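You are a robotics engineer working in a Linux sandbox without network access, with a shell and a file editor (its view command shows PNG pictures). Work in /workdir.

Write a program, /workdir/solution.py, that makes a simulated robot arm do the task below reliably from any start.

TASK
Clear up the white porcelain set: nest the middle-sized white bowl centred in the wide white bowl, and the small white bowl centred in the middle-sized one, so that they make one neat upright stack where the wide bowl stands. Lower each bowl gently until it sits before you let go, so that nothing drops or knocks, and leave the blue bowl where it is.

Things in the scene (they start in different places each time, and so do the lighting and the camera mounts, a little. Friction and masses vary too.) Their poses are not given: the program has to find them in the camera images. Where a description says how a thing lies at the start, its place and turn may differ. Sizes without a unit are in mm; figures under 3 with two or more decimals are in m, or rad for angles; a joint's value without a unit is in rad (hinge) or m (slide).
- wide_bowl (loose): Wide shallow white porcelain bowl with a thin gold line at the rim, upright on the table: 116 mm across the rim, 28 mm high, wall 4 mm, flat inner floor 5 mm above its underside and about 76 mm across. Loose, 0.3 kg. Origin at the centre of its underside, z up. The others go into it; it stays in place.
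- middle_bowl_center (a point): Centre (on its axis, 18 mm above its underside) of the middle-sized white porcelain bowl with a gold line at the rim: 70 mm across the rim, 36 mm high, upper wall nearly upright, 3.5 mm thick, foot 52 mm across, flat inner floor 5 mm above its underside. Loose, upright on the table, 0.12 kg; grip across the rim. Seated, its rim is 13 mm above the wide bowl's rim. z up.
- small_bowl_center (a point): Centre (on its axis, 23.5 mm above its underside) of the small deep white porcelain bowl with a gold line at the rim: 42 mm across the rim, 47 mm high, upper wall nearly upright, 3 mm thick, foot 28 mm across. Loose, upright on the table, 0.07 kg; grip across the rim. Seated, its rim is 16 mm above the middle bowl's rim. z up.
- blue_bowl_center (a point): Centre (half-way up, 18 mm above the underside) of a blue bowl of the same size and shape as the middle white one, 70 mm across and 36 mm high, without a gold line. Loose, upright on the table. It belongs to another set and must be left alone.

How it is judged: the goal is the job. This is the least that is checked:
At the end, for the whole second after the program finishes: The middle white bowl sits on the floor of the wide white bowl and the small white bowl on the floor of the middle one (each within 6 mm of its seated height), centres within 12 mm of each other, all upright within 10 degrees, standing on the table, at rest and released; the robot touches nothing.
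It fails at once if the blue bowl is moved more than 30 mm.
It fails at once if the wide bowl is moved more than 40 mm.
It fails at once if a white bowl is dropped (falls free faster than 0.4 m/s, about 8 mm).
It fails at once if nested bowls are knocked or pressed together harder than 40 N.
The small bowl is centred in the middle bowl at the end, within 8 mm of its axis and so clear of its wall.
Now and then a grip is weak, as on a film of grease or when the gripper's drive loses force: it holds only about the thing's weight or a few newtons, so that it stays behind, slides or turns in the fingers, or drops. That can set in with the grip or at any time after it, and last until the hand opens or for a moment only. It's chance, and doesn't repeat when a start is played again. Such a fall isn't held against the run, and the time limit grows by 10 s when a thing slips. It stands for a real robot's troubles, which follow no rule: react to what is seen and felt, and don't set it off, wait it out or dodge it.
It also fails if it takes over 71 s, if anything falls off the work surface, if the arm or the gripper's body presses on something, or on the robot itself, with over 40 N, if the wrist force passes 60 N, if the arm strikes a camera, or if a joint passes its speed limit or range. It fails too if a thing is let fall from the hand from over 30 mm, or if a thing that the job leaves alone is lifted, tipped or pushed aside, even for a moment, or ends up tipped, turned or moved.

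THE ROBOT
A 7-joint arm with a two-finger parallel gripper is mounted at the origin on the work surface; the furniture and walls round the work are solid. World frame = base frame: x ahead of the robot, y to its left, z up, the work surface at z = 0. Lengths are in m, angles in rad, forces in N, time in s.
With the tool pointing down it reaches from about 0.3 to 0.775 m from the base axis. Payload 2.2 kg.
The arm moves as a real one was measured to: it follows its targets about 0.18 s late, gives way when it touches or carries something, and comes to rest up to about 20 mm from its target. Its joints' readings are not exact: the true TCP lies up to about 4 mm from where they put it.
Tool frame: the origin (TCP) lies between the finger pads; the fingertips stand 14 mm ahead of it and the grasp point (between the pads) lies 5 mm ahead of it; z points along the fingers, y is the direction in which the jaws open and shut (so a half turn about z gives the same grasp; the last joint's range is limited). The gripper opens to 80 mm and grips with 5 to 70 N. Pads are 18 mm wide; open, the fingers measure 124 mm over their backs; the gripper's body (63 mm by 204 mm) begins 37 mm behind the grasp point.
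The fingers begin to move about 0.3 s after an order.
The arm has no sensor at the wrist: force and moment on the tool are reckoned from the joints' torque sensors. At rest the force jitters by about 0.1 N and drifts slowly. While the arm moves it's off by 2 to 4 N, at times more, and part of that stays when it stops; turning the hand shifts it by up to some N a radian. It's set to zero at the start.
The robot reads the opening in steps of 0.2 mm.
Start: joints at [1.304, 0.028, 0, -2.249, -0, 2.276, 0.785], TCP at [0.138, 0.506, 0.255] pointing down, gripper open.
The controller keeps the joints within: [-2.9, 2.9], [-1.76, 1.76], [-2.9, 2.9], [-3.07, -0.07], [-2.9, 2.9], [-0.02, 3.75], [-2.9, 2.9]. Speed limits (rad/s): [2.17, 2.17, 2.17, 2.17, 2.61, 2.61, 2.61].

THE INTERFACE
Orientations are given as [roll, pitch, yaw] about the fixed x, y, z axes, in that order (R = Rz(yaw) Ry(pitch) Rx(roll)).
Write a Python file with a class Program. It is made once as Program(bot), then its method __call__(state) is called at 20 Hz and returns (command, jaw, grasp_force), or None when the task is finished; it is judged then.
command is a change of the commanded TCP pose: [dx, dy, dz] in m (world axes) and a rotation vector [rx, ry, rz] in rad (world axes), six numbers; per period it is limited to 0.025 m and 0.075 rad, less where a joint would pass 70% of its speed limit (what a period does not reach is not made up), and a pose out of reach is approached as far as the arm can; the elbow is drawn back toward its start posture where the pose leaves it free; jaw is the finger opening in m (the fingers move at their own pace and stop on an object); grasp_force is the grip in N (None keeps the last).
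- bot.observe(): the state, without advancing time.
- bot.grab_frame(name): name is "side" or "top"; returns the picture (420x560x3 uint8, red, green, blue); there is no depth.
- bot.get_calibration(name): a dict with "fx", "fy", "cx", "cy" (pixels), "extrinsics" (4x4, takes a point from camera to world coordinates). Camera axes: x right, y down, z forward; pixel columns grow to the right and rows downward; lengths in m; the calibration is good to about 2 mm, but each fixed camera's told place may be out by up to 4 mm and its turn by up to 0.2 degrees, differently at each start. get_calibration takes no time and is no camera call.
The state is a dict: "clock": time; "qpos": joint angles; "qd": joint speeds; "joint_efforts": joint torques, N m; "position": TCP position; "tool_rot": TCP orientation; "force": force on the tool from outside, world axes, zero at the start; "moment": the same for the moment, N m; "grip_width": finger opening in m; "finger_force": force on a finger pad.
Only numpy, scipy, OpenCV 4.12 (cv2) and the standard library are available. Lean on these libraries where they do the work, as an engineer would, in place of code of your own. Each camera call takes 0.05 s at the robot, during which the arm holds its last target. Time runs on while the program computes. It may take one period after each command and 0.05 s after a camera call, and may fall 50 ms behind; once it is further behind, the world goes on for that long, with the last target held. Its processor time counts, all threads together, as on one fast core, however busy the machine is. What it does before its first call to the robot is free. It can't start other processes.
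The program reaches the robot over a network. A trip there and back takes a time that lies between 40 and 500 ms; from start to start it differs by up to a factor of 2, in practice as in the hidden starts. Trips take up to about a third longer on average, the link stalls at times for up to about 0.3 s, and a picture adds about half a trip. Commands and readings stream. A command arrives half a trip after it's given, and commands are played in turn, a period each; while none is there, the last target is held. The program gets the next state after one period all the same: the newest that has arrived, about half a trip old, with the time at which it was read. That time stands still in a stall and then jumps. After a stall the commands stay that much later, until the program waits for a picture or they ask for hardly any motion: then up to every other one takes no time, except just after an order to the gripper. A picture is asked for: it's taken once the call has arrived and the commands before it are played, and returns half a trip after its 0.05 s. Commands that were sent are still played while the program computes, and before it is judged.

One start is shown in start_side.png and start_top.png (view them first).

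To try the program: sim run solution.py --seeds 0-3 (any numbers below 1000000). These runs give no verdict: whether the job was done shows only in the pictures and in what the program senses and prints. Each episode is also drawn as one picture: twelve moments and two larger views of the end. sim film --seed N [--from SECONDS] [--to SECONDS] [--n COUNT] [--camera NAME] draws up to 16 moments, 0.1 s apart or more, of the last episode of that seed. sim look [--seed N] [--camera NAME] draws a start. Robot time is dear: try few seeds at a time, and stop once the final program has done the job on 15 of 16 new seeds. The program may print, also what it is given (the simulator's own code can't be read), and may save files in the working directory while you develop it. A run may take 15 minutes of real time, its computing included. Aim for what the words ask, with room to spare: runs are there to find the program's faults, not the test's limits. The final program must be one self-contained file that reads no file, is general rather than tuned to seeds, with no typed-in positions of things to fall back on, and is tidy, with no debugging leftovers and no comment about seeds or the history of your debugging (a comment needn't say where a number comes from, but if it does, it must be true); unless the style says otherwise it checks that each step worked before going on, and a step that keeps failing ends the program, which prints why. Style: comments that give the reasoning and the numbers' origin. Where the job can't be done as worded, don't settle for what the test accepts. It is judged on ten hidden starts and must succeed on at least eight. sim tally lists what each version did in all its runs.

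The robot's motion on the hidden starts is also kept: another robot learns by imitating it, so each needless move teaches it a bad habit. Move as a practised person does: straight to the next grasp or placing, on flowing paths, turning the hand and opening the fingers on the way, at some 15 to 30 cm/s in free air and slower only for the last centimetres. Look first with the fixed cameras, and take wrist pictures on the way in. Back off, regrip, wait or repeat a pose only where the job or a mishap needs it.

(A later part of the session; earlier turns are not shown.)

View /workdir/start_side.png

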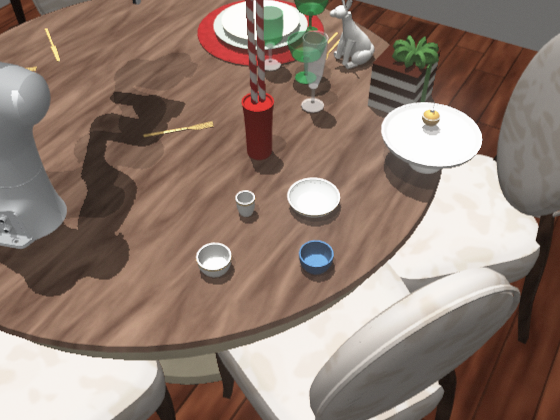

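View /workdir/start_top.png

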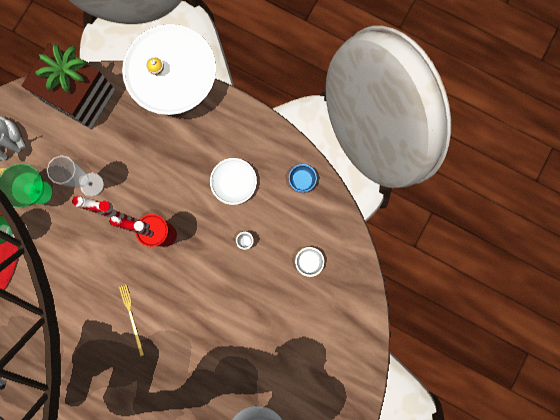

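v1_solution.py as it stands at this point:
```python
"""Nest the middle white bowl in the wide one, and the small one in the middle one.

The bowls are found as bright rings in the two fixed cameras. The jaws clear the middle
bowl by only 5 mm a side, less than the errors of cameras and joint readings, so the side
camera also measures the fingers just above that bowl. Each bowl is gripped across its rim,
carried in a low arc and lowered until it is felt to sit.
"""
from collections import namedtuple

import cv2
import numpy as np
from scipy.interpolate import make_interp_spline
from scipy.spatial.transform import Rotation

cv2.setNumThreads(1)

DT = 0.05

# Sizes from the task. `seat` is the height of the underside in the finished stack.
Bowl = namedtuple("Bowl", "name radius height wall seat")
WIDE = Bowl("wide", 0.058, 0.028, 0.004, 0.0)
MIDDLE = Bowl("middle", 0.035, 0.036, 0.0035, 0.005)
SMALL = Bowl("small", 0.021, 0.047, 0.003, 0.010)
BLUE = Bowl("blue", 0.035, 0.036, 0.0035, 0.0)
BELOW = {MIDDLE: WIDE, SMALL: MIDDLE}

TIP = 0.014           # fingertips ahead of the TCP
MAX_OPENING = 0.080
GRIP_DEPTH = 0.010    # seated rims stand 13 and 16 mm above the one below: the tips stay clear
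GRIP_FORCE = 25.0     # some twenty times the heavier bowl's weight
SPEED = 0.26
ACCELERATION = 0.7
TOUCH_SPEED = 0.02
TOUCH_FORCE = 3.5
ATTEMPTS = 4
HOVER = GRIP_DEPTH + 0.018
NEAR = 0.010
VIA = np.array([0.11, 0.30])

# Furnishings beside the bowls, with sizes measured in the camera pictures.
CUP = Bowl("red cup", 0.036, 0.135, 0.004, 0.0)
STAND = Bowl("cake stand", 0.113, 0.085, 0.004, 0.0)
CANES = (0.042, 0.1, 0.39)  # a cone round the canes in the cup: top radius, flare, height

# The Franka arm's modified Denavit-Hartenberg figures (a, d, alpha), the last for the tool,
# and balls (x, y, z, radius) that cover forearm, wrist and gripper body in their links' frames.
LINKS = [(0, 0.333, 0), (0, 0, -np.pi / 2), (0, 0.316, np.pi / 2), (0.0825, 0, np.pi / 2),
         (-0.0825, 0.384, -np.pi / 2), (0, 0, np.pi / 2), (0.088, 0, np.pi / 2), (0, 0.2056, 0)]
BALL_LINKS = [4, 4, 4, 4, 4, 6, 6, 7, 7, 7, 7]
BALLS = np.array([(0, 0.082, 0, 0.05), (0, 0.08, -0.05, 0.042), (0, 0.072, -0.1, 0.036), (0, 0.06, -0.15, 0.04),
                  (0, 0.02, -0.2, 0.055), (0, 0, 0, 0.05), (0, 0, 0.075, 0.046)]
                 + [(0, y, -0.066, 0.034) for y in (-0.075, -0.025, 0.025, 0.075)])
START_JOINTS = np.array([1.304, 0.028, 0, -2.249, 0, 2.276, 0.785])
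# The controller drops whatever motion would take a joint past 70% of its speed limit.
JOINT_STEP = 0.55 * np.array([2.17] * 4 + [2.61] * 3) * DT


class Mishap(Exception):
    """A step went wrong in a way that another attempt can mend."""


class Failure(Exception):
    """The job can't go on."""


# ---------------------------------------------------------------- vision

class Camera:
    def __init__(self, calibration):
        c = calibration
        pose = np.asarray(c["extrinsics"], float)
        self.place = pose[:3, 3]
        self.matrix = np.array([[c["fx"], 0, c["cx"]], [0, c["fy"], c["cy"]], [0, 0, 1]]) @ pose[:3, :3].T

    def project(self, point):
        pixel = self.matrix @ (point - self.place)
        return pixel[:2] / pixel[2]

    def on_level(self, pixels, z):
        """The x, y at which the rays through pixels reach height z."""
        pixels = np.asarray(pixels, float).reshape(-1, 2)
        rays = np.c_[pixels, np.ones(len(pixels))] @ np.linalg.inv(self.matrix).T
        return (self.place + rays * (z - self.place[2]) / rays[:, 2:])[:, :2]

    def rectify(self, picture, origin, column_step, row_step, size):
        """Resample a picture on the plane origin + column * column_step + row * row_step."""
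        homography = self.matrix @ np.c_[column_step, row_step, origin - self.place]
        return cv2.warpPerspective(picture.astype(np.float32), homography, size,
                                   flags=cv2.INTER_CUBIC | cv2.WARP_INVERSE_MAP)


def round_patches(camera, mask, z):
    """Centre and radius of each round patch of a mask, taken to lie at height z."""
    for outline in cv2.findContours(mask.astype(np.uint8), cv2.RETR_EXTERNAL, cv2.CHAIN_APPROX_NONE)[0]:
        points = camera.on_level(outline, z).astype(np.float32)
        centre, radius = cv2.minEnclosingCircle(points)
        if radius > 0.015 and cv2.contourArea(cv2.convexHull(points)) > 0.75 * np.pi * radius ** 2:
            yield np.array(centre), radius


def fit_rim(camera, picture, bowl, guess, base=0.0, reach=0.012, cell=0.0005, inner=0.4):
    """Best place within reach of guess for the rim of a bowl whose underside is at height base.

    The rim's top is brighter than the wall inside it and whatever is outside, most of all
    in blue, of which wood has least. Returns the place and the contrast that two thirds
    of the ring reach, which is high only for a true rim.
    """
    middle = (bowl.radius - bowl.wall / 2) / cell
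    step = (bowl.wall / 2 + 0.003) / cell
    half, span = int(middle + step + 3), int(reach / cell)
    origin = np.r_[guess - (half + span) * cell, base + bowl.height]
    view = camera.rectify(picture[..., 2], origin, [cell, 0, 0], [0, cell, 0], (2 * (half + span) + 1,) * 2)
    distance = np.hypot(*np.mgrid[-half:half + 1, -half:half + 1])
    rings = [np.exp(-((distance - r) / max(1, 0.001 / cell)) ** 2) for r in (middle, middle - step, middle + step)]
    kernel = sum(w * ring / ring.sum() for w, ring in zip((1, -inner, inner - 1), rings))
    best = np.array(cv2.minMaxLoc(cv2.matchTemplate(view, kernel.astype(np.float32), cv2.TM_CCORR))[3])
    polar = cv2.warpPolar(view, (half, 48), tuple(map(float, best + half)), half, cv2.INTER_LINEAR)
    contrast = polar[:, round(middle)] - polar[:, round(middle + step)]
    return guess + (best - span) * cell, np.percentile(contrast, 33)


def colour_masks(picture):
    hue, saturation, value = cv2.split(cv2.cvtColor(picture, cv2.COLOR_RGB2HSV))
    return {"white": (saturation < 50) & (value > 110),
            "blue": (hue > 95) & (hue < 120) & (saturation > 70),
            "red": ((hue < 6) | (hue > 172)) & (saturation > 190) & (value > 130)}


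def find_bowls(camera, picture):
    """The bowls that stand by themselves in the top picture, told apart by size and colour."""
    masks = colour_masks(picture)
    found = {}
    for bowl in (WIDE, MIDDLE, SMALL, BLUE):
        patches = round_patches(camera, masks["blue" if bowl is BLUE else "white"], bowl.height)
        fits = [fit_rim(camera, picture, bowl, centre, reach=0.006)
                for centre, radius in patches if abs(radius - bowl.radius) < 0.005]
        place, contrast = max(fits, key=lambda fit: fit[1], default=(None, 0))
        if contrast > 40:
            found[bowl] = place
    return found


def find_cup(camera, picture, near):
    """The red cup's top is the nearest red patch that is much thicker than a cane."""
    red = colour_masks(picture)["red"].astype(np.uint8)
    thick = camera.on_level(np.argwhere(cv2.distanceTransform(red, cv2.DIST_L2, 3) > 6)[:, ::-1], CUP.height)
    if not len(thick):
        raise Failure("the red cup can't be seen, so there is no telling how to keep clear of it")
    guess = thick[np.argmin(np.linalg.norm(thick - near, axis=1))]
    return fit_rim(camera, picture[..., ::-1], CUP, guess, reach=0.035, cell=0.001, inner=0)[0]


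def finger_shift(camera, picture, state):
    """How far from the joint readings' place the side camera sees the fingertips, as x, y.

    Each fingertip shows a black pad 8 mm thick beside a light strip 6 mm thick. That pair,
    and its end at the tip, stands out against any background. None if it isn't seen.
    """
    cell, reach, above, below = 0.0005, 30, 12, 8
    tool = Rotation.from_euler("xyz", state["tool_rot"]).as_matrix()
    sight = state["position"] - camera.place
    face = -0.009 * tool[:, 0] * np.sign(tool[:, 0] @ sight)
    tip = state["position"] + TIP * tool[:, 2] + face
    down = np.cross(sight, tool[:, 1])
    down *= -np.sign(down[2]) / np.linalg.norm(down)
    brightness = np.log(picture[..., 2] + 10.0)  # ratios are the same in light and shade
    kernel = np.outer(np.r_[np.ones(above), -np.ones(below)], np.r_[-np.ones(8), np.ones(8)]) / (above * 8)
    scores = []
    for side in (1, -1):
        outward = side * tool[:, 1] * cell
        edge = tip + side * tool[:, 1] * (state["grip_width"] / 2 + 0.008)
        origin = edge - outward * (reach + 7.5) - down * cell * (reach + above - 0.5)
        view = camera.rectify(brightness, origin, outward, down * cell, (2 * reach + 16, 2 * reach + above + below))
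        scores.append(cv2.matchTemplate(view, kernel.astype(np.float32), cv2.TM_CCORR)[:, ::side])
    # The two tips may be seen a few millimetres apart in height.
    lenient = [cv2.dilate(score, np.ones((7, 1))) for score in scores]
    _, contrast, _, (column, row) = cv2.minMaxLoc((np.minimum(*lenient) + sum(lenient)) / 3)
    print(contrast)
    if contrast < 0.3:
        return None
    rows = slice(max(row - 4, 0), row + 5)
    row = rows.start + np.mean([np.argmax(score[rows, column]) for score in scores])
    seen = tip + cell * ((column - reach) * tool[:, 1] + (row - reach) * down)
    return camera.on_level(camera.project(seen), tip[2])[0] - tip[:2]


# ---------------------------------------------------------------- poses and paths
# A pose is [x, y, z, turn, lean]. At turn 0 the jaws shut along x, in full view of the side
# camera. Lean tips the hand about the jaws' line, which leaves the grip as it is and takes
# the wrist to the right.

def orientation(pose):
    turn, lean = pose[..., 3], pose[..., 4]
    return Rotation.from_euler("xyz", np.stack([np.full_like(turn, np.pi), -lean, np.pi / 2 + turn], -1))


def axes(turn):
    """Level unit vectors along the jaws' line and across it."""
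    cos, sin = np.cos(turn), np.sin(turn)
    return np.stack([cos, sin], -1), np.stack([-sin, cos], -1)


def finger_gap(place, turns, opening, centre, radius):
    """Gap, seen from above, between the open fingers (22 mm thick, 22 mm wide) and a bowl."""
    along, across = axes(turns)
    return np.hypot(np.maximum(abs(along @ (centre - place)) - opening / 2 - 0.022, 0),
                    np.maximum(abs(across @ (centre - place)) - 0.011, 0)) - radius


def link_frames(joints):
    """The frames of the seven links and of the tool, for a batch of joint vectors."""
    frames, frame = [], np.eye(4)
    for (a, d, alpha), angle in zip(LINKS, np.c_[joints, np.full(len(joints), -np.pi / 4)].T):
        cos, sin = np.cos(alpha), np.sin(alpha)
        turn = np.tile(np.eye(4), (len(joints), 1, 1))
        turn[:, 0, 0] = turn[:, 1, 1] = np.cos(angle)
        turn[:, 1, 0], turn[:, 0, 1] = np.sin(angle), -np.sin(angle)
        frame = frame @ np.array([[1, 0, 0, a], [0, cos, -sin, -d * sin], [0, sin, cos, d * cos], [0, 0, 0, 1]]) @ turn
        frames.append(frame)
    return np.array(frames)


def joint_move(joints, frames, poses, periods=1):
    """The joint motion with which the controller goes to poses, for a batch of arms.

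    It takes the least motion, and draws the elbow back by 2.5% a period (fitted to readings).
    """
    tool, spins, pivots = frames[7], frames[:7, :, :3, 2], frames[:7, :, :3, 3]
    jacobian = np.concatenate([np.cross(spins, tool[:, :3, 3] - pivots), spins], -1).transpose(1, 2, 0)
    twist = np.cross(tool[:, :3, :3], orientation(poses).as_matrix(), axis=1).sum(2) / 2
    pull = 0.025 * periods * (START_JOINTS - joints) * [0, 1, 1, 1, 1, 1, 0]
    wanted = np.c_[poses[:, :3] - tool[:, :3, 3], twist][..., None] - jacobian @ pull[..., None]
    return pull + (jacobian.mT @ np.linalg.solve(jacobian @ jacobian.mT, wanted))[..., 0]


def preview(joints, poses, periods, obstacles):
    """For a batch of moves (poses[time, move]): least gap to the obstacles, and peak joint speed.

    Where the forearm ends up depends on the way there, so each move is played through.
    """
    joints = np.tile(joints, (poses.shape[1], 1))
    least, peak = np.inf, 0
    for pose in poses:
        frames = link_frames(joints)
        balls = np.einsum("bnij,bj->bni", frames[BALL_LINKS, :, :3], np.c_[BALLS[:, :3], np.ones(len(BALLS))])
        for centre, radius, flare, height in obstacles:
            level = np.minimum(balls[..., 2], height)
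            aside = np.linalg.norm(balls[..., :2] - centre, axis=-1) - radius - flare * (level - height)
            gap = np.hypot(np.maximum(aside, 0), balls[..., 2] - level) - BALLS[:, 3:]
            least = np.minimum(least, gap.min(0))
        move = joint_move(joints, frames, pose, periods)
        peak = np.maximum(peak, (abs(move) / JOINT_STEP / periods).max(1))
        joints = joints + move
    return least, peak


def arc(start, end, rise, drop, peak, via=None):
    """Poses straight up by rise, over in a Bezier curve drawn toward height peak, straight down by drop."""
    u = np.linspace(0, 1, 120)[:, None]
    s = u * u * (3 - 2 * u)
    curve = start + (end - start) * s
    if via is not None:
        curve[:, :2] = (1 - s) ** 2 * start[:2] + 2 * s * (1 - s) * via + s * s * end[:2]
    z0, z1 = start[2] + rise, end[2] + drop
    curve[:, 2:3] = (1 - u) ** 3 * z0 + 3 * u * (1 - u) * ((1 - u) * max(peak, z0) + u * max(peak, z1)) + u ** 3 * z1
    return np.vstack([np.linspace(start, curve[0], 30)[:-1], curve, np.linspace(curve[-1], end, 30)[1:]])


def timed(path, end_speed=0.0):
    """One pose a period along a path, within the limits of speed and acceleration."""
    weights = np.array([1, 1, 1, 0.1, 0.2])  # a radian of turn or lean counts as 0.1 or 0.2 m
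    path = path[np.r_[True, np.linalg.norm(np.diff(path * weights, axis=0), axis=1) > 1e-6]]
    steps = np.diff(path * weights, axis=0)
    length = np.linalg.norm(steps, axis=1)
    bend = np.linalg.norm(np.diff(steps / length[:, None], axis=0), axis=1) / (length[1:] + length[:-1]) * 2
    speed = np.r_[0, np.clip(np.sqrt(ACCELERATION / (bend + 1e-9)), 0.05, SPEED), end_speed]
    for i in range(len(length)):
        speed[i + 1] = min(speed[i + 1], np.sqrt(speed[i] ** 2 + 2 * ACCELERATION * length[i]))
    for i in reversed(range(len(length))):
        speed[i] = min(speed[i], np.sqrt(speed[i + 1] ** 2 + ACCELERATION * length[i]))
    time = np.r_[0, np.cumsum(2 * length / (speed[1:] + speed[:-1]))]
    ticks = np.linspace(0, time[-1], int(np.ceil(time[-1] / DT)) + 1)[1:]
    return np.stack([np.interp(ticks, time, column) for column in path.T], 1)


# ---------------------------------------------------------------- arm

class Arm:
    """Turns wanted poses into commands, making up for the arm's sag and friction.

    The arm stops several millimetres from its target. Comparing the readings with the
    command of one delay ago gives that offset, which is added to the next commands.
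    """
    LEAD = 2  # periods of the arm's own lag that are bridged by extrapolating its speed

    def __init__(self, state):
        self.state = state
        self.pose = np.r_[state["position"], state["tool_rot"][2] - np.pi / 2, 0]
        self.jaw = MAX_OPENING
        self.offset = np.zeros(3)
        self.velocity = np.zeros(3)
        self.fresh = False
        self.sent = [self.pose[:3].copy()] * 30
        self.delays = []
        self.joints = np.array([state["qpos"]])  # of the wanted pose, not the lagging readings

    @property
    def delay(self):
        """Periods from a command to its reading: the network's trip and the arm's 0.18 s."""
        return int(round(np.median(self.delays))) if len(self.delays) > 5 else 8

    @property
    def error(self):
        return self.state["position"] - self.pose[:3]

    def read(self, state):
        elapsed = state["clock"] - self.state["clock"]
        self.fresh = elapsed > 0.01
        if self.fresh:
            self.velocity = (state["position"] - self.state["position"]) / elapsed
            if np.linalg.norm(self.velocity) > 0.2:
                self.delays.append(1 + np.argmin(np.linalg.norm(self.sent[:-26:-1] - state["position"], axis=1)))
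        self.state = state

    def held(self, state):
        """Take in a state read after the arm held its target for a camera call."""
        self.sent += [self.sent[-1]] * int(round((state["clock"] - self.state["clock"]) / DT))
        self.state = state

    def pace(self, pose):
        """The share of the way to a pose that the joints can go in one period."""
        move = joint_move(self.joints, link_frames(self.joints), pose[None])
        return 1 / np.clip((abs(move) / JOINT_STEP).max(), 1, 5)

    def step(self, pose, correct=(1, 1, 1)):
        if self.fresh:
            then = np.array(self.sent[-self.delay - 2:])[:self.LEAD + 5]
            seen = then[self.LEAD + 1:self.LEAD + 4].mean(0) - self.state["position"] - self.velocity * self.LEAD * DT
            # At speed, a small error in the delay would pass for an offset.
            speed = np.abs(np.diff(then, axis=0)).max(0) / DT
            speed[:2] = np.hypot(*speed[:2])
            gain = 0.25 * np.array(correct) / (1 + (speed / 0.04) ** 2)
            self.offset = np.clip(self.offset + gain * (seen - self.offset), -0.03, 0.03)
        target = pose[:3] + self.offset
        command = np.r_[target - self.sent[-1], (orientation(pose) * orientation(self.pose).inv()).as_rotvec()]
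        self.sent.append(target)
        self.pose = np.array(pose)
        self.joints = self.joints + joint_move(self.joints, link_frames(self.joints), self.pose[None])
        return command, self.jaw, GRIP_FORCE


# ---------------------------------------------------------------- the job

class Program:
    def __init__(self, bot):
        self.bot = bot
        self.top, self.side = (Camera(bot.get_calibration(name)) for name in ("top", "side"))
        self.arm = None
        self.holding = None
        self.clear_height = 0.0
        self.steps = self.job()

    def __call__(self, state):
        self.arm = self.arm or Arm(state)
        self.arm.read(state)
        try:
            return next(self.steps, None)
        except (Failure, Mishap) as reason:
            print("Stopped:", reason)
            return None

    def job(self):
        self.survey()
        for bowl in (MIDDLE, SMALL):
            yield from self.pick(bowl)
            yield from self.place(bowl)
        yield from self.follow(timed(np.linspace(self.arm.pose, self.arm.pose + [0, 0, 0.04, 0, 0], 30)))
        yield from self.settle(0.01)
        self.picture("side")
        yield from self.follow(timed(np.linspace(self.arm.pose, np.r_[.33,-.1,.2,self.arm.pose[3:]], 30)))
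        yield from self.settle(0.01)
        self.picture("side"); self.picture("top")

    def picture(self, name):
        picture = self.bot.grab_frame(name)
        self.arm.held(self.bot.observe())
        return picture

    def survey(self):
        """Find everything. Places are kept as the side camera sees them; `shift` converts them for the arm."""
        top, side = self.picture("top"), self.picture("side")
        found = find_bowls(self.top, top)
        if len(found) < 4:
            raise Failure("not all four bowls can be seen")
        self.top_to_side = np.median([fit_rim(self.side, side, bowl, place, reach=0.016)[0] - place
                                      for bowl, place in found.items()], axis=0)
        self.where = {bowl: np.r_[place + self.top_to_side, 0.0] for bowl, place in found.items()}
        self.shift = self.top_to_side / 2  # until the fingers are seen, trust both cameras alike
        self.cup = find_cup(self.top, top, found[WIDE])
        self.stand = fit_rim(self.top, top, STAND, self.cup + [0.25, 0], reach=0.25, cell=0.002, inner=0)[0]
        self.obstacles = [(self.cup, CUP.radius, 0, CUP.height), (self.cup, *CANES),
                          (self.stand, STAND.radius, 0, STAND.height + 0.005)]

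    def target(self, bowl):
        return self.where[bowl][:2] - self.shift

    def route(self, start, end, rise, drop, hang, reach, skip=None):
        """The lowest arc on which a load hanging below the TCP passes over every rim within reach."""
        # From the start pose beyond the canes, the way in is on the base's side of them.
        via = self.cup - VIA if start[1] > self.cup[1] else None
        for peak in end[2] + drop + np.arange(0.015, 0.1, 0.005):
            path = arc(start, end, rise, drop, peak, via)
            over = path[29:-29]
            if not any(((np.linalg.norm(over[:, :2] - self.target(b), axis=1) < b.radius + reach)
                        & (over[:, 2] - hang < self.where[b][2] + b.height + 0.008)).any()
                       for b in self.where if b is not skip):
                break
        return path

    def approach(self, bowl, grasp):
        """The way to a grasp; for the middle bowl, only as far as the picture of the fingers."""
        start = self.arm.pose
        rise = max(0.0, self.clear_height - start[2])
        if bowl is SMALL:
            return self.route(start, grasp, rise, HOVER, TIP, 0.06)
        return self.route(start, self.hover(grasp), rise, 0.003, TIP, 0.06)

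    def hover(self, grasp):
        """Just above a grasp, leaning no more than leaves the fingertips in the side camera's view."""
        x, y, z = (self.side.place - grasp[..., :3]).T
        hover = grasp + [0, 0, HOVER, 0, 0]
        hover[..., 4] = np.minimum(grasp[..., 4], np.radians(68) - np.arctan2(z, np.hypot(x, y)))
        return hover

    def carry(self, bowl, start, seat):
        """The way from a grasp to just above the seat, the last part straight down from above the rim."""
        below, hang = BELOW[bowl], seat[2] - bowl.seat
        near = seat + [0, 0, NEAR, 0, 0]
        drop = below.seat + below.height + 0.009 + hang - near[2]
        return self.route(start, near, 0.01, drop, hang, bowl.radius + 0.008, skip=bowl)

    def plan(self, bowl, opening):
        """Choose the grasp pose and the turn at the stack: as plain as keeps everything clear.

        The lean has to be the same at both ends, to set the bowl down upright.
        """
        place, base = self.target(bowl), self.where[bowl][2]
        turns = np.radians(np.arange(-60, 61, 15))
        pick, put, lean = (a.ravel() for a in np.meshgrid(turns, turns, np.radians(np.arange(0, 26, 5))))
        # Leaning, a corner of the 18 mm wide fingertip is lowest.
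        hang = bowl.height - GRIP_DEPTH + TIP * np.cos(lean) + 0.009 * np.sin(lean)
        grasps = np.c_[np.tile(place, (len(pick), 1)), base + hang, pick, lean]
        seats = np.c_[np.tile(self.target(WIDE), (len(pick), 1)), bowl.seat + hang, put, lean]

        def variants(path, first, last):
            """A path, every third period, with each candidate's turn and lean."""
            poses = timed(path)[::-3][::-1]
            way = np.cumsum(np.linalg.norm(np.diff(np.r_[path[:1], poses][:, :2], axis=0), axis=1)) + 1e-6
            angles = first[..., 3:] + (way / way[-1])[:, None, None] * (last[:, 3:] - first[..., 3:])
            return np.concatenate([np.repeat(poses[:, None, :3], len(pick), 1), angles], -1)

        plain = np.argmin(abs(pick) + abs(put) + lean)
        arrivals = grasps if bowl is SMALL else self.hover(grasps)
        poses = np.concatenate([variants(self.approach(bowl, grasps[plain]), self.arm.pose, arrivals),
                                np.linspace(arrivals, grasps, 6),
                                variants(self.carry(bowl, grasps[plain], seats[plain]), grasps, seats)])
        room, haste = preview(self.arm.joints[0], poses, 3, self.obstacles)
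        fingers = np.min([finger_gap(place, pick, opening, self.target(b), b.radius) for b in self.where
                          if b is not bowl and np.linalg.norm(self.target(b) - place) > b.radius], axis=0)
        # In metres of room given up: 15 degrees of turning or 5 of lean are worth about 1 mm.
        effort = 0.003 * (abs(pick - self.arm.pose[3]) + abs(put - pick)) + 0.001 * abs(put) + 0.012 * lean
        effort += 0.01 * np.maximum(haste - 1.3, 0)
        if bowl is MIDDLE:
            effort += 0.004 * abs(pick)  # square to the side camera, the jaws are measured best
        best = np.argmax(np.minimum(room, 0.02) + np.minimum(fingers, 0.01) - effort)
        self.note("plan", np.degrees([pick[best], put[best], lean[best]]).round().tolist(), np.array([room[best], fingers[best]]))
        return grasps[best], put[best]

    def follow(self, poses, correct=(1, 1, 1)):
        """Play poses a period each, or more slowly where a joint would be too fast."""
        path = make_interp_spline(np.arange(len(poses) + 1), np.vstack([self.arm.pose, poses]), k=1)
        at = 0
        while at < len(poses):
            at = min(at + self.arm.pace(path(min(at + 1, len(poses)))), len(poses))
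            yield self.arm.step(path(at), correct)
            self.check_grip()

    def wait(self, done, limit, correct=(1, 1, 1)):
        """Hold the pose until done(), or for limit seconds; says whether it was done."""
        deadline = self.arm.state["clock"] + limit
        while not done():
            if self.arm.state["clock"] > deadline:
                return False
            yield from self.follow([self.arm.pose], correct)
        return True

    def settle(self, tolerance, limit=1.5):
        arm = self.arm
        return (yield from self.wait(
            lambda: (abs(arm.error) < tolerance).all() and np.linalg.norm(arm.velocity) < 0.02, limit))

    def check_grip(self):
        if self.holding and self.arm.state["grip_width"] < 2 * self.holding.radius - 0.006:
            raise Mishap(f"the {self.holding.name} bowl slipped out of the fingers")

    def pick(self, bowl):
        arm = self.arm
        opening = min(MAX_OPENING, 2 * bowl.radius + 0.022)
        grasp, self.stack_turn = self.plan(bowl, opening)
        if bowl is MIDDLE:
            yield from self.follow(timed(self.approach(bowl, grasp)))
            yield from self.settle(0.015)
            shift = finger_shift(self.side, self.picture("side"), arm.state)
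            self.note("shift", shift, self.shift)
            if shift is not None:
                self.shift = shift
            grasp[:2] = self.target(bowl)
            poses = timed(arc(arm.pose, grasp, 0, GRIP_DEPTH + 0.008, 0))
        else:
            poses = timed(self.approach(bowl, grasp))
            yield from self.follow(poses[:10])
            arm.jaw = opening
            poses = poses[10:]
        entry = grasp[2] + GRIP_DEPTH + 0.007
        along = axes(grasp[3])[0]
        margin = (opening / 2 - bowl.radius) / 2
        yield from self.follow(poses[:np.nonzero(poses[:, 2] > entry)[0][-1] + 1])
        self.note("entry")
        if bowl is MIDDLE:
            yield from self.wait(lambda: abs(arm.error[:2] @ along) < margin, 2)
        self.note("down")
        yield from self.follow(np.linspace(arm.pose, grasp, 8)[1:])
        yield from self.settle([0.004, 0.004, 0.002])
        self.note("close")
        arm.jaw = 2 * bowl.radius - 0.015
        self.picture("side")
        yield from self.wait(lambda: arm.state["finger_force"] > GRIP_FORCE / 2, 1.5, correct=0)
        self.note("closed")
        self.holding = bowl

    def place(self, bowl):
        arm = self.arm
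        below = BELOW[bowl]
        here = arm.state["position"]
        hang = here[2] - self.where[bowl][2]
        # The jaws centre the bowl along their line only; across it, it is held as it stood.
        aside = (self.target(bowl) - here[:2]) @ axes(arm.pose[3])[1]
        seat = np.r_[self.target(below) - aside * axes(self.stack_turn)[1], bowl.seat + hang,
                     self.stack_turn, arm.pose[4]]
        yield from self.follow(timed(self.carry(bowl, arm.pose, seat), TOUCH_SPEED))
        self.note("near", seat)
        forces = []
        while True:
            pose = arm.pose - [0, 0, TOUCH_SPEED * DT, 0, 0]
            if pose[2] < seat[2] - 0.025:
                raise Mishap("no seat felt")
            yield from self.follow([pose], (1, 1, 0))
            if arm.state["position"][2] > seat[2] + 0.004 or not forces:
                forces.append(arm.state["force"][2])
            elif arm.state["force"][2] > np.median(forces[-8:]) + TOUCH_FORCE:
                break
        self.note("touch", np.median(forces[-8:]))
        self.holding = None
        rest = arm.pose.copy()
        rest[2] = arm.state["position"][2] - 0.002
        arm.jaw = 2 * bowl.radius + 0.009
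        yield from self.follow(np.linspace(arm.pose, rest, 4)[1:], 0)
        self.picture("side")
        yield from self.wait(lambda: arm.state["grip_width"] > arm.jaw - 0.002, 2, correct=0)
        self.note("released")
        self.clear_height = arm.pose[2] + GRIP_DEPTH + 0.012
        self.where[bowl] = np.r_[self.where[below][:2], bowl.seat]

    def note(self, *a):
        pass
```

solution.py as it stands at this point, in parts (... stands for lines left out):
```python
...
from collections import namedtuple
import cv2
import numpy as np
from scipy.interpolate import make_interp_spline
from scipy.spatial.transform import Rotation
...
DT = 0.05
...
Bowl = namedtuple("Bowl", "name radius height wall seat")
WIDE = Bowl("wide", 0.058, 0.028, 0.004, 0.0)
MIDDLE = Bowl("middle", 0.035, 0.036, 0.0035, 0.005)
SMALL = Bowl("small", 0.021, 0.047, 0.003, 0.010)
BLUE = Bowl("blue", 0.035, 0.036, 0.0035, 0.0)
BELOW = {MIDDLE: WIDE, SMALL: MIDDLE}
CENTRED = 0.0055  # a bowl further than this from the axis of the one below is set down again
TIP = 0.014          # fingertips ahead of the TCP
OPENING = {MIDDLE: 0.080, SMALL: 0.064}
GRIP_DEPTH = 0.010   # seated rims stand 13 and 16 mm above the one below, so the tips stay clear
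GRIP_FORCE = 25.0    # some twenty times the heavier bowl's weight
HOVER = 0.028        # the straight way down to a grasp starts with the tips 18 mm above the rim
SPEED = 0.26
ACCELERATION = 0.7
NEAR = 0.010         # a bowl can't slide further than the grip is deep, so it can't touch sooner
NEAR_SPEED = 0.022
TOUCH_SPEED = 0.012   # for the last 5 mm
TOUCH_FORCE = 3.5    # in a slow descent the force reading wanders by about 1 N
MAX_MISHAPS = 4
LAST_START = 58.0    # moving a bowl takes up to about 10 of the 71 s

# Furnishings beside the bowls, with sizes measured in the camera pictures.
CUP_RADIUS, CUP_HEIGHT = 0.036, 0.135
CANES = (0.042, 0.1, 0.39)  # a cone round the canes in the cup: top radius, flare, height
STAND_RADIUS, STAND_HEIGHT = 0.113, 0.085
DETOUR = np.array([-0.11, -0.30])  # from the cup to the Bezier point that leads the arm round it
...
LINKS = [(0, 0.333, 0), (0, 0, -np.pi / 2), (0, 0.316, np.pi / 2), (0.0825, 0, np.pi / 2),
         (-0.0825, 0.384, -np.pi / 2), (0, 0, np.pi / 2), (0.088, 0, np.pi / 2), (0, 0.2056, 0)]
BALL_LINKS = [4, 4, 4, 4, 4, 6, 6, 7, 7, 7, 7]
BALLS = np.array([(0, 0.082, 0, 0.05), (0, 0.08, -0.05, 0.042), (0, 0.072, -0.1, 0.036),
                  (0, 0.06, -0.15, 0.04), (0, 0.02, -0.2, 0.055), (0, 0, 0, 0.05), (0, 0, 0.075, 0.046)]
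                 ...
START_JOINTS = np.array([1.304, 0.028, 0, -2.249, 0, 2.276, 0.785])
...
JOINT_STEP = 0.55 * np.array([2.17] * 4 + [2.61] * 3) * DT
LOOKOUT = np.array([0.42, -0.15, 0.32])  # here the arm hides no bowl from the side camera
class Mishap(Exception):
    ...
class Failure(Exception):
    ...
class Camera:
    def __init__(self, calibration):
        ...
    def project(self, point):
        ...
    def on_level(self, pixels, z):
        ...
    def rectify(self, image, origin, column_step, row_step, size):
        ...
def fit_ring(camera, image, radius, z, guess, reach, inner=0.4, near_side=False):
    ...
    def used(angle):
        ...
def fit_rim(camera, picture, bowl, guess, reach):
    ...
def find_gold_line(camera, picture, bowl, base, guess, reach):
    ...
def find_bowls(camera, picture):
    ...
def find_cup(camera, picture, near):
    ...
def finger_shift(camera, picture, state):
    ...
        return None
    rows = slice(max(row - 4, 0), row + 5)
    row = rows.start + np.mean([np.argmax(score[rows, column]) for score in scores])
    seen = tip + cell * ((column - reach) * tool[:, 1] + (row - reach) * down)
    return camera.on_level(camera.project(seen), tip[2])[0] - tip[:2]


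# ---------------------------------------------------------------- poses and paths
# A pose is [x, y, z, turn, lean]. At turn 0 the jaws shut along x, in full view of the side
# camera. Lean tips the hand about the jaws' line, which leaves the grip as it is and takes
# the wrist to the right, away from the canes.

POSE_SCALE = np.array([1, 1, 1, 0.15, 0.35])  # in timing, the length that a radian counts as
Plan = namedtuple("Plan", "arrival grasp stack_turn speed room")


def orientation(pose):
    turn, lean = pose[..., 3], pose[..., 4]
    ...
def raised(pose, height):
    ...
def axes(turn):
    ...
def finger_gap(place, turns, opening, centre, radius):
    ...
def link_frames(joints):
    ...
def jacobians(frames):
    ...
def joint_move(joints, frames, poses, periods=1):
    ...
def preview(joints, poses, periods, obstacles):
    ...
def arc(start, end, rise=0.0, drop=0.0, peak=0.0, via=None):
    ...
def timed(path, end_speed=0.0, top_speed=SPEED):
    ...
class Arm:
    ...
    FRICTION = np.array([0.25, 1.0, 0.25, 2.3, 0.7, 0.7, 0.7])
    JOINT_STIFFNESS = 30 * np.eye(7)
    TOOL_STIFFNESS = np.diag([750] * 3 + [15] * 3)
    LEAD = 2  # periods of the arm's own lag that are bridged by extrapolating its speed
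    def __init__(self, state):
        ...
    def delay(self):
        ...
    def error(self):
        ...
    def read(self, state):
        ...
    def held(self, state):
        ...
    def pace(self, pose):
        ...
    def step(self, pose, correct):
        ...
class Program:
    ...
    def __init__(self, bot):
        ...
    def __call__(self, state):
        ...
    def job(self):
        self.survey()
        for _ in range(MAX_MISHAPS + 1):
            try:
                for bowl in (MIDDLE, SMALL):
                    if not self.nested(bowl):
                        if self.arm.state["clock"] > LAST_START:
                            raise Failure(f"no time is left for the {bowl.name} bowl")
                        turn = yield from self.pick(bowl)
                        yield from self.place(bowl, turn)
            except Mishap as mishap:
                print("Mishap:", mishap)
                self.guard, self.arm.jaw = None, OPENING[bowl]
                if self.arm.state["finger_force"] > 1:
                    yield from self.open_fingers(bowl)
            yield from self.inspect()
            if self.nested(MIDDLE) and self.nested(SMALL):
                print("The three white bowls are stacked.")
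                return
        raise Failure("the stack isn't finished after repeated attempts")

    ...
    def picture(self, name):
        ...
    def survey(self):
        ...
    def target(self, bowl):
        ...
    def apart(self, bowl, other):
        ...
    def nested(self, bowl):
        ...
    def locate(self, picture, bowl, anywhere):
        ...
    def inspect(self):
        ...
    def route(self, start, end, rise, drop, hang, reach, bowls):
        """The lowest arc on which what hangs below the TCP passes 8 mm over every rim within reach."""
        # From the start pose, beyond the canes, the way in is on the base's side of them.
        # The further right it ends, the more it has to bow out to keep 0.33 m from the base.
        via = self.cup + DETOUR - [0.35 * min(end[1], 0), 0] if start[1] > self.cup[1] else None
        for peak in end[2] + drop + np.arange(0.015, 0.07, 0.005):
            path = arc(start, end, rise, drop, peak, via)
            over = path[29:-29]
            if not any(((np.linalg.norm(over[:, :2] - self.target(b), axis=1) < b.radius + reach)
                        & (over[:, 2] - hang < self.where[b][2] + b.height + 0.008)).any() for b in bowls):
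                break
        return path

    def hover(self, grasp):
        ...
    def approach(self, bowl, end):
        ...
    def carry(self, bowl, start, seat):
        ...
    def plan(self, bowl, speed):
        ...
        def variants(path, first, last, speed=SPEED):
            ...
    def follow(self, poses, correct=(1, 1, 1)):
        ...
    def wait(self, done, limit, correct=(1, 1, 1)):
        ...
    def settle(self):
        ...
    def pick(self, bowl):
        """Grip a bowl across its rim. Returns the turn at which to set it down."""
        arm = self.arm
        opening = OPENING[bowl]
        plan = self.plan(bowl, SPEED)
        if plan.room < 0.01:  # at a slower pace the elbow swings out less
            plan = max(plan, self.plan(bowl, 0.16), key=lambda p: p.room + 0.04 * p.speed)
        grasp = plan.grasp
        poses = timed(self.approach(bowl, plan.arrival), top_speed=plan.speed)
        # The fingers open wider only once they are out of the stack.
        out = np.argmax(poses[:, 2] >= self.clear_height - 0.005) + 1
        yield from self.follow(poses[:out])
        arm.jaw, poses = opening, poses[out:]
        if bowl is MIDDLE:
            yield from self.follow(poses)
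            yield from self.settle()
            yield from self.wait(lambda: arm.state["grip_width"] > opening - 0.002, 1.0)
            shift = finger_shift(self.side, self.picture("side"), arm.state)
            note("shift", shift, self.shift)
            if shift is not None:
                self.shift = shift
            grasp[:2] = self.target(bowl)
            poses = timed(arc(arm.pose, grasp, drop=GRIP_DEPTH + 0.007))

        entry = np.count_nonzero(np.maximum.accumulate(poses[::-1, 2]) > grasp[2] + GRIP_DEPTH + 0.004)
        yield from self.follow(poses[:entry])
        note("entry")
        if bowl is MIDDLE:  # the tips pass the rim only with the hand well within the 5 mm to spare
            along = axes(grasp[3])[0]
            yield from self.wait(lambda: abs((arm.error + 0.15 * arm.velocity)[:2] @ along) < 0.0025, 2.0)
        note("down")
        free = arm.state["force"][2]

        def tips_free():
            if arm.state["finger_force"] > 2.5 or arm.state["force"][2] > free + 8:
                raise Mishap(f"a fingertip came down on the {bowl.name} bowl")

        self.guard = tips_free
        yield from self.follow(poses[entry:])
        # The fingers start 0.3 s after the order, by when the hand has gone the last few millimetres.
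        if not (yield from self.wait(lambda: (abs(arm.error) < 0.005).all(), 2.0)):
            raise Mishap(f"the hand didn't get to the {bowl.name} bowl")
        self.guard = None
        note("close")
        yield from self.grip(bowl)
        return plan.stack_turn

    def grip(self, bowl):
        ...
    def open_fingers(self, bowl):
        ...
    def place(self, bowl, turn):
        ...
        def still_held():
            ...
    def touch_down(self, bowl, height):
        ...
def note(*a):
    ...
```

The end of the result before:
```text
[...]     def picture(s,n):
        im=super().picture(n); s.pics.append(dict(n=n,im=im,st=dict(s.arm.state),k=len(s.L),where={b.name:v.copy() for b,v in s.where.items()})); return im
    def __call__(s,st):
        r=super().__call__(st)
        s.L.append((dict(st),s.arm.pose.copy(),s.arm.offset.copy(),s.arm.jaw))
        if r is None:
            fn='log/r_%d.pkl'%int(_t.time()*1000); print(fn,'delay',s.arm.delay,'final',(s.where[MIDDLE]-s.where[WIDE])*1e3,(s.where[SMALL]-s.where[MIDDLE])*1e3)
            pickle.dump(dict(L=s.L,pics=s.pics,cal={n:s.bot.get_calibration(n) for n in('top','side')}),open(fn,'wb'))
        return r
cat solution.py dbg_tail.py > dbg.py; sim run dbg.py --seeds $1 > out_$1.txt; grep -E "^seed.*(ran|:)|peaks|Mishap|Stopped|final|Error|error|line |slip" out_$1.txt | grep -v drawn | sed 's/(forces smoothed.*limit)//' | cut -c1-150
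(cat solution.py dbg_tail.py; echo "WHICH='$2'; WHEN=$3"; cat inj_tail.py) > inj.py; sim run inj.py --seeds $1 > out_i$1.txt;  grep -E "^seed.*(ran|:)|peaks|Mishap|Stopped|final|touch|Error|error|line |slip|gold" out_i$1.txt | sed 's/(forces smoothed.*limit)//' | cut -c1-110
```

```bash
cd /workdir && cat -n solution.py | sed -n 696,800p; cat weak.py inj_tail.py; sim tally | tail -30
```

```text
   696	            raise Failure("the fingers don't open")
   697	
   698	    def place(self, bowl, turn):
   699	        """Carry the gripped bowl to the stack, lower it until it sits, and let go."""
   700	        arm, below = self.arm, BELOW[bowl]
   701	        here, width = arm.state["position"], arm.state["grip_width"]
   702	        # The jaws centre the bowl along their line only; across it, it is held as it stood.
   703	        aside = (self.target(bowl) - here[:2]) @ axes(arm.pose[3])[1]
   704	        seat = np.r_[self.target(below) - aside * axes(turn)[1],
   705	                     bowl.seat + here[2] - self.where[bowl][2], turn, arm.pose[4]]
   706	
   707	        def still_held():
   708	            if arm.state["grip_width"] < width - 0.005:
   709	                raise Mishap(f"the {bowl.name} bowl slipped out of the fingers")
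   710	
   711	        self.guard = still_held
   712	        yield from self.follow(timed(self.carry(bowl, arm.pose, seat), NEAR_SPEED), correct=(1, 1, 0))
   713	        note("near", seat)
   714	        yield from self.touch_down(bowl, seat[2])
   715	        self.guard = None
   716	
   717	        # Take the pressure off, or the hand would sink as the fingers open.
   718	        arm.jaw = OPENING[bowl]
   719	        rest = raised(arm.pose, arm.error[2] - 0.001)
   720	        yield from self.follow(np.linspace(arm.pose, rest, 4)[1:], correct=0)
   721	        self.clear_height = rest[2] + GRIP_DEPTH + 0.012
   722	        yield from self.follow([rest] * 5, correct=0)  # the fingers' 0.3 s, and a little
   723	        # The small bowl is checked from above at the end; the middle one has to be right first.
   724	        picture = self.picture("side") if bowl is MIDDLE else None
   725	        yield from self.open_fingers(bowl)
   726	        note("released")
   727	        self.where[bowl] = np.r_[self.where[below][:2], bowl.seat]
   728	        if bowl is MIDDLE:
   729	            if not (self.locate(picture, bowl, False) and self.nested(bowl)):
   730	                raise Mishap("the middle bowl isn't seen centred in the wide one")
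   731	            # The bowl was centred between the jaws, which gives the shift right here at the stack.
   732	            along = axes(turn)[0]
   733	            self.shift = self.shift + along * ((self.target(bowl) - arm.state["position"][:2]) @ along)
   734	            note("shift2", self.shift)
   735	
   736	    def touch_down(self, bowl, height):
   737	        """Go down slowly until the bowl is felt to sit, which is expected with the TCP at height."""
   738	        arm, hanging, stopped = self.arm, [], 0
   739	        while arm.pose[2] > height - 0.025:
   740	            above, force = arm.state["position"][2] - height, arm.state["force"][2]
   741	            if above > NEAR or len(hanging) < 3:
   742	                hanging.append(force)
   743	            extra = force - np.median(hanging[-8:])
   744	            still = abs(arm.velocity[2]) < 0.003 and np.linalg.norm(arm.velocity) < 0.015
   745	            stopped = stopped + arm.fresh if still else 0
   746	            # The force alone misleads while the arm moves, so the hand must have stopped too.
   747	            # At the expected height it is enough that the bowl's weight has gone.
   748	            felt = stopped >= 2 and extra > (0.7 if abs(above) < 0.001 else TOUCH_FORCE)
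   749	            if felt or extra > 3 * TOUCH_FORCE:
   750	                note("touch", round(above * 1e3, 1), round(extra, 1))
   751	                if above > 2 * NEAR:
   752	                    break
   753	                return
   754	            if above < -0.003:  # it sits, and is being pushed up through a weak grip
   755	                return
   756	            speed = NEAR_SPEED if arm.pose[2] > height + 0.005 else TOUCH_SPEED
   757	            yield from self.follow([raised(arm.pose, -speed * DT * arm.fresh)], correct=(1, 1, 0))
   758	        raise Failure(f"the {bowl.name} bowl doesn't go down to its seat, so it is kept in the hand")
   759	
   760	
   761	def note(*a):
   762	    pass
import pickle,glob,sys,numpy as np
for f in sorted(glob.glob('log/r_*'))[-int(sys.argv[1]):]:
    L=pickle.load(open(f,'rb'))['L']; F=np.array([l[0]['finger_force'] for l in L]); J=np.array([l[3] for l in L]); W=np.array([l[0]['grip_width'] for l in L]); Z=np.array([l[0]['position'][2] for l in L])
    for i in range(1,len(L)-1):
        if F[i]<20 and F[i-1]>=20 and J[i]<W[i] and J[i-8]<W[i]:
            k=i
            while F[k-1]>20: k-=1
            print(f,i,'after',i-k,'F',F[i:i+22].round().astype(int).tolist(),'z',(Z[i:i+22:3]*1e3).round().tolist())
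_D=Program
class Program(_D):
    inj=None
    def place(s,bowl,turn):
        h=int(s.where[BLUE][0]*1e4)
        if s.inj is None and bowl.name==WHICH:
            s.inj=len(s.L)+WHEN[h%len(WHEN)]; print('slip injected',bowl.name,s.inj-len(s.L))
        yield from super().place(bowl,turn)
    def __call__(s,st):
        r=super().__call__(st)
        if r and s.inj and s.inj<=len(s.L)<s.inj+3: return r[0],r[1]+.02,r[2]
        return r
version 1, grab.py: 8 runs, on seeds 0-7; peak wrist force 0 N, highest fall 0 mm, largest shift of a thing to be left alone 0 mm
version 2, e1.py: 2 runs, on seeds 1-2; peak wrist force 3 N, highest fall 0 mm, largest shift of a thing to be left alone 0 mm
version 3, dbg.py: 2 runs, on seeds 2,142; peak wrist force 7 N, highest fall 0 mm, largest shift of a thing to be left alone 0 mm
version 4, dbg.py: 2 runs, on seeds 2,142; peak wrist force 20 N, highest fall 10 mm, largest shift of a thing to be left alone 39 mm
version 5, dbg.py: 2 runs, on seeds 126,142; peak wrist force 6 N, highest fall 0 mm, largest shift of a thing to be left alone 0 mm
version 6, probe.py: 4 runs, on seeds 1-4; peak wrist force 17 N, highest fall 0 mm, largest shift of a thing to be left alone 0 mm
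version 7, dbg.py: 2 runs, on seeds 126,142; peak wrist force 7 N, highest fall 0 mm, largest shift of a thing to be left alone 0 mm
version 8, dbg.py: 4 runs, on seeds 10-13; peak wrist force 7 N, highest fall 0 mm, largest shift of a thing to be left alone 0 mm
version 9, dbg.py: 8 runs, on seeds 14-21; peak wrist force 7 N, highest fall 0 mm, largest shift of a thing to be left alone 0 mm
version 10, inj.py: 3 runs, on seeds 22-24; peak wrist force 4 N, highest fall 16 mm, largest shift of a thing to be left alone 0 mm
version 11, inj.py: 3 runs, on seeds 25-27; peak wrist force 4 N, highest fall 17 mm, largest shift of a thing to be left alone 1 mm
version 12, dbg.py: 12 runs, on seeds 30-41; peak wrist force 7 N, highest fall 0 mm, largest shift of a thing to be left alone 0 mm
The program as it stands hasn't run.
```

```bash
cd /workdir && cp solution.py solution_with_notes.py && python3 - <<'E'
import re
s=open('solution.py').read()
s=s[:s.index('\n\ndef note(')]
s=''.join(l for l in s.splitlines(True) if not l.strip().startswith('note('))
def rep(a,b):
    global s
    assert s.count(a)==1,a
    s=s.replace(a,b)
rep("the more it has to bow out to keep 0.33 m from the base.","the more it has to bow out so as not to pass too near the base.")
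rep('''                print("The three white bowls are stacked.")
''','''                print(f"Stacked. The middle bowl is seen {1000 * self.apart(MIDDLE, WIDE):.1f} mm off centre, "
                      f"the small one {1000 * self.apart(SMALL, MIDDLE):.1f} mm.")
''')
rep("TOUCH_SPEED = 0.012   # for","TOUCH_SPEED = 0.012  # for")
rep("# paths\n","# paths\n") if "# paths\n" in s else None
rep("poses and paths\n# A pose is","poses and paths\n\n# A pose is")
rep("away from the canes.\n\nPOSE_SCALE","away from the canes.\nPOSE_SCALE")
rep('''        opening = OPENING[bowl]
        plan = self.plan(bowl, SPEED)''','''        plan = self.plan(bowl, SPEED)''')
rep("arm.jaw, poses = opening, poses[out:]","arm.jaw, poses = OPENING[bowl], poses[out:]")
rep('arm.state["grip_width"] > opening - 0.002','arm.state["grip_width"] > arm.jaw - 0.002')
open('solution.py','w').write(s.rstrip()+'\n')
E
grep -n "note\|seed\|debug" solution.py; awk 'length>120{print FILENAME": "FNR": "length}' solution.py; python3 -m pyflakes solution.py 2>&1 | head; tail -5 solution.py; sim run solution.py --seeds 200-207 | tee fin1.txt | cut -c1-220
```

```text
            if above < -0.003:  # it sits, and is being pushed up through a weak grip
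                return
            speed = NEAR_SPEED if arm.pose[2] > height + 0.005 else TOUCH_SPEED
            yield from self.follow([raised(arm.pose, -speed * DT * arm.fresh)], correct=(1, 1, 0))
        raise Failure(f"the {bowl.name} bowl doesn't go down to its seat, so it is kept in the hand")
seed 200: ran (20.59 s, 0.53 s of it while the program computed)
  peaks (forces smoothed over 0.04 s; joint_speed as a share of its limit): {'wrist_N': 3.09, 'joint_speed': 0.48}
  printed:
    Stacked. The middle bowl is seen 1.0 mm off centre, the small one 1.5 mm.
seed 201: ran (23.39 s, 0.42 s of it while the program computed)
  peaks (forces smoothed over 0.04 s; joint_speed as a share of its limit): {'wrist_N': 3.06, 'joint_speed': 0.56}
  printed:
    Mishap: the middle bowl isn't seen centred in the wide one
    Stacked. The middle bowl is seen 2.0 mm off centre, the small one 1.6 mm.
seed 202: ran (17.4 s, 0.33 s of it while the program computed)
  peaks (forces smoothed over 0.04 s; joint_speed as a share of its limit): {'wrist_N': 2.4, 'joint_speed': 0.55}
  printed:
    Stacked. The middle bowl is seen 3.2 mm off centre, the small one 1.6 mm.
seed 203: ran (19.05 s, 0.32 s of it while the program computed)
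  peaks (forces smoothed over 0.04 s; joint_speed as a share of its limit): {'wrist_N': 3.62, 'joint_speed': 0.44}
  printed:
    Stacked. The middle bowl is seen 2.1 mm off centre, the small one 4.1 mm.
seed 204: ran (19.16 s, 0.33 s of it while the program computed)
  peaks (forces smoothed over 0.04 s; joint_speed as a share of its limit): {'wrist_N': 4.62, 'joint_speed': 0.48}
  printed:
    Stacked. The middle bowl is seen 3.6 mm off centre, the small one 3.6 mm.
seed 205: ran (26.01 s, 0.58 s of it while the program computed)
  peaks (forces smoothed over 0.04 s; joint_speed as a share of its limit): {'wrist_N': 3.71, 'joint_speed': 0.44}
  printed:
    Mishap: the small bowl slipped out of the fingers
    Stacked. The middle bowl is seen 0.7 mm off centre, the small one 3.2 mm.
seed 206: ran (22.63 s, 0.41 s of it while the program computed)
  peaks (forces smoothed over 0.04 s; joint_speed as a share of its limit): {'wrist_N': 4.38, 'joint_speed': 0.57}
  printed:
    Mishap: the small bowl slipped out of the fingers
    Stacked. The middle bowl is seen 3.6 mm off centre, the small one 2.5 mm.
seed 207: ran (18.14 s, 0.22 s of it while the program computed)
  peaks (forces smoothed over 0.04 s; joint_speed as a share of its limit): {'wrist_N': 3.7, 'joint_speed': 0.55}
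  printed:
    Stacked. The middle bowl is seen 1.5 mm off centre, the small one 1.1 mm.
seed 200 drawn, picture: /workdir/pics/film_60_200.png
seed 201 drawn, picture: /workdir/pics/film_60_201.png
seed 202 drawn, picture: /workdir/pics/film_60_202.png
seed 203 drawn, picture: /workdir/pics/film_60_203.png
seed 204 drawn, picture: /workdir/pics/film_60_204.png
seed 205 drawn, picture: /workdir/pics/film_60_205.png
seed 206 drawn, picture: /workdir/pics/film_60_206.png
seed 207 drawn, picture: /workdir/pics/film_60_207.png
8 run
```

View /workdir/pics/film_60_201.png

View /workdir/pics/film_60_205.png

```bash
cd /workdir && sim tally | tail -2
```

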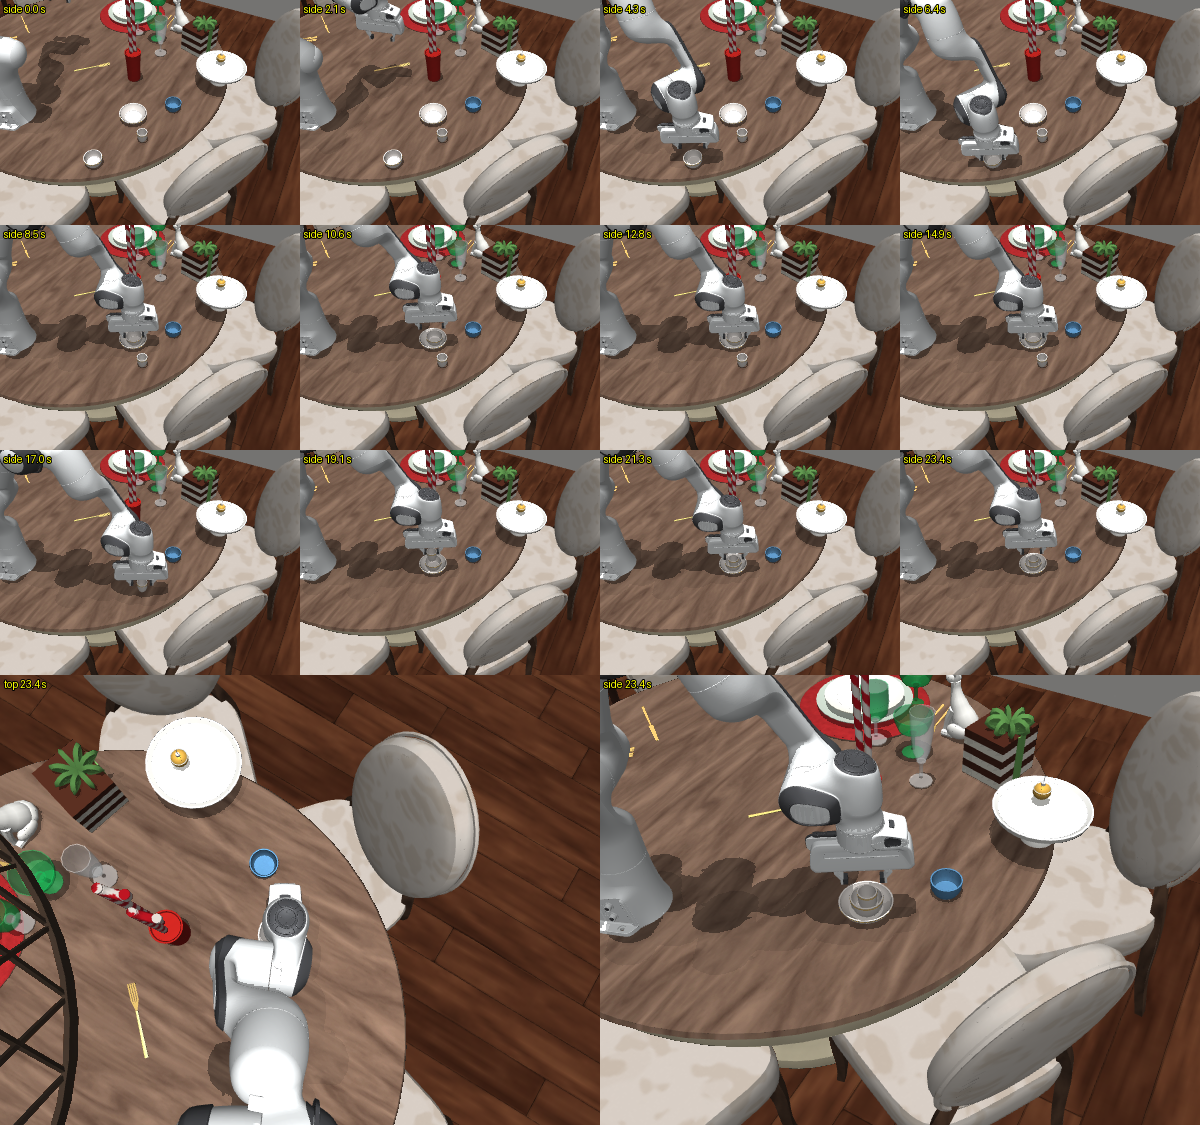

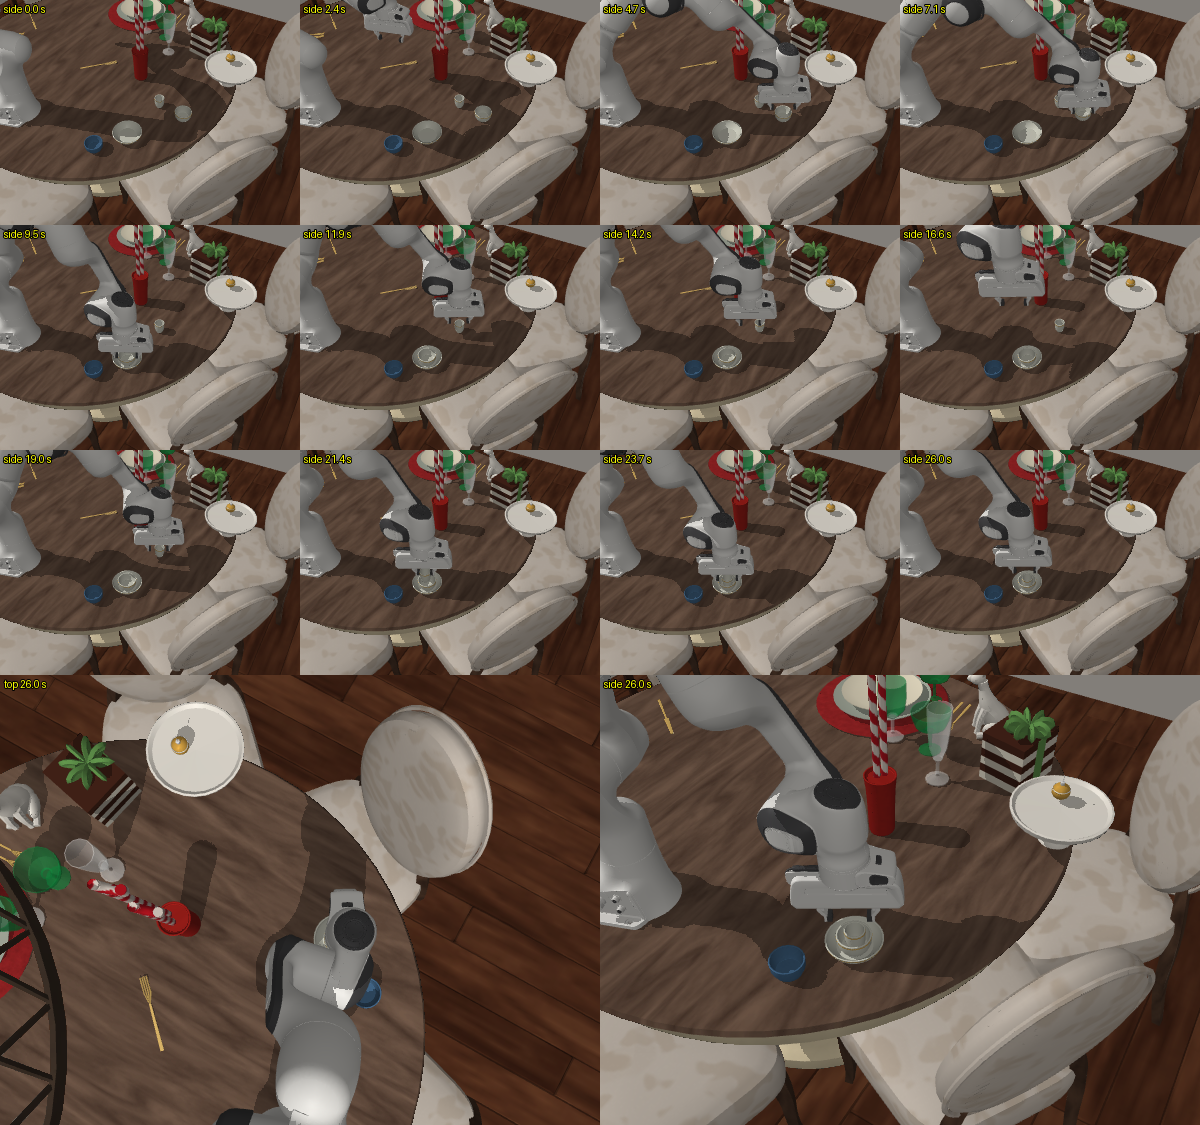

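```text
version 12, dbg.py: 12 runs, on seeds 30-41; peak wrist force 7 N, highest fall 0 mm, largest shift of a thing to be left alone 0 mm
version 13, solution.py as it stands: 8 runs, on seeds 200-207; peak wrist force 5 N, highest fall 0 mm, largest shift of a thing to be left alone 0 mm
```

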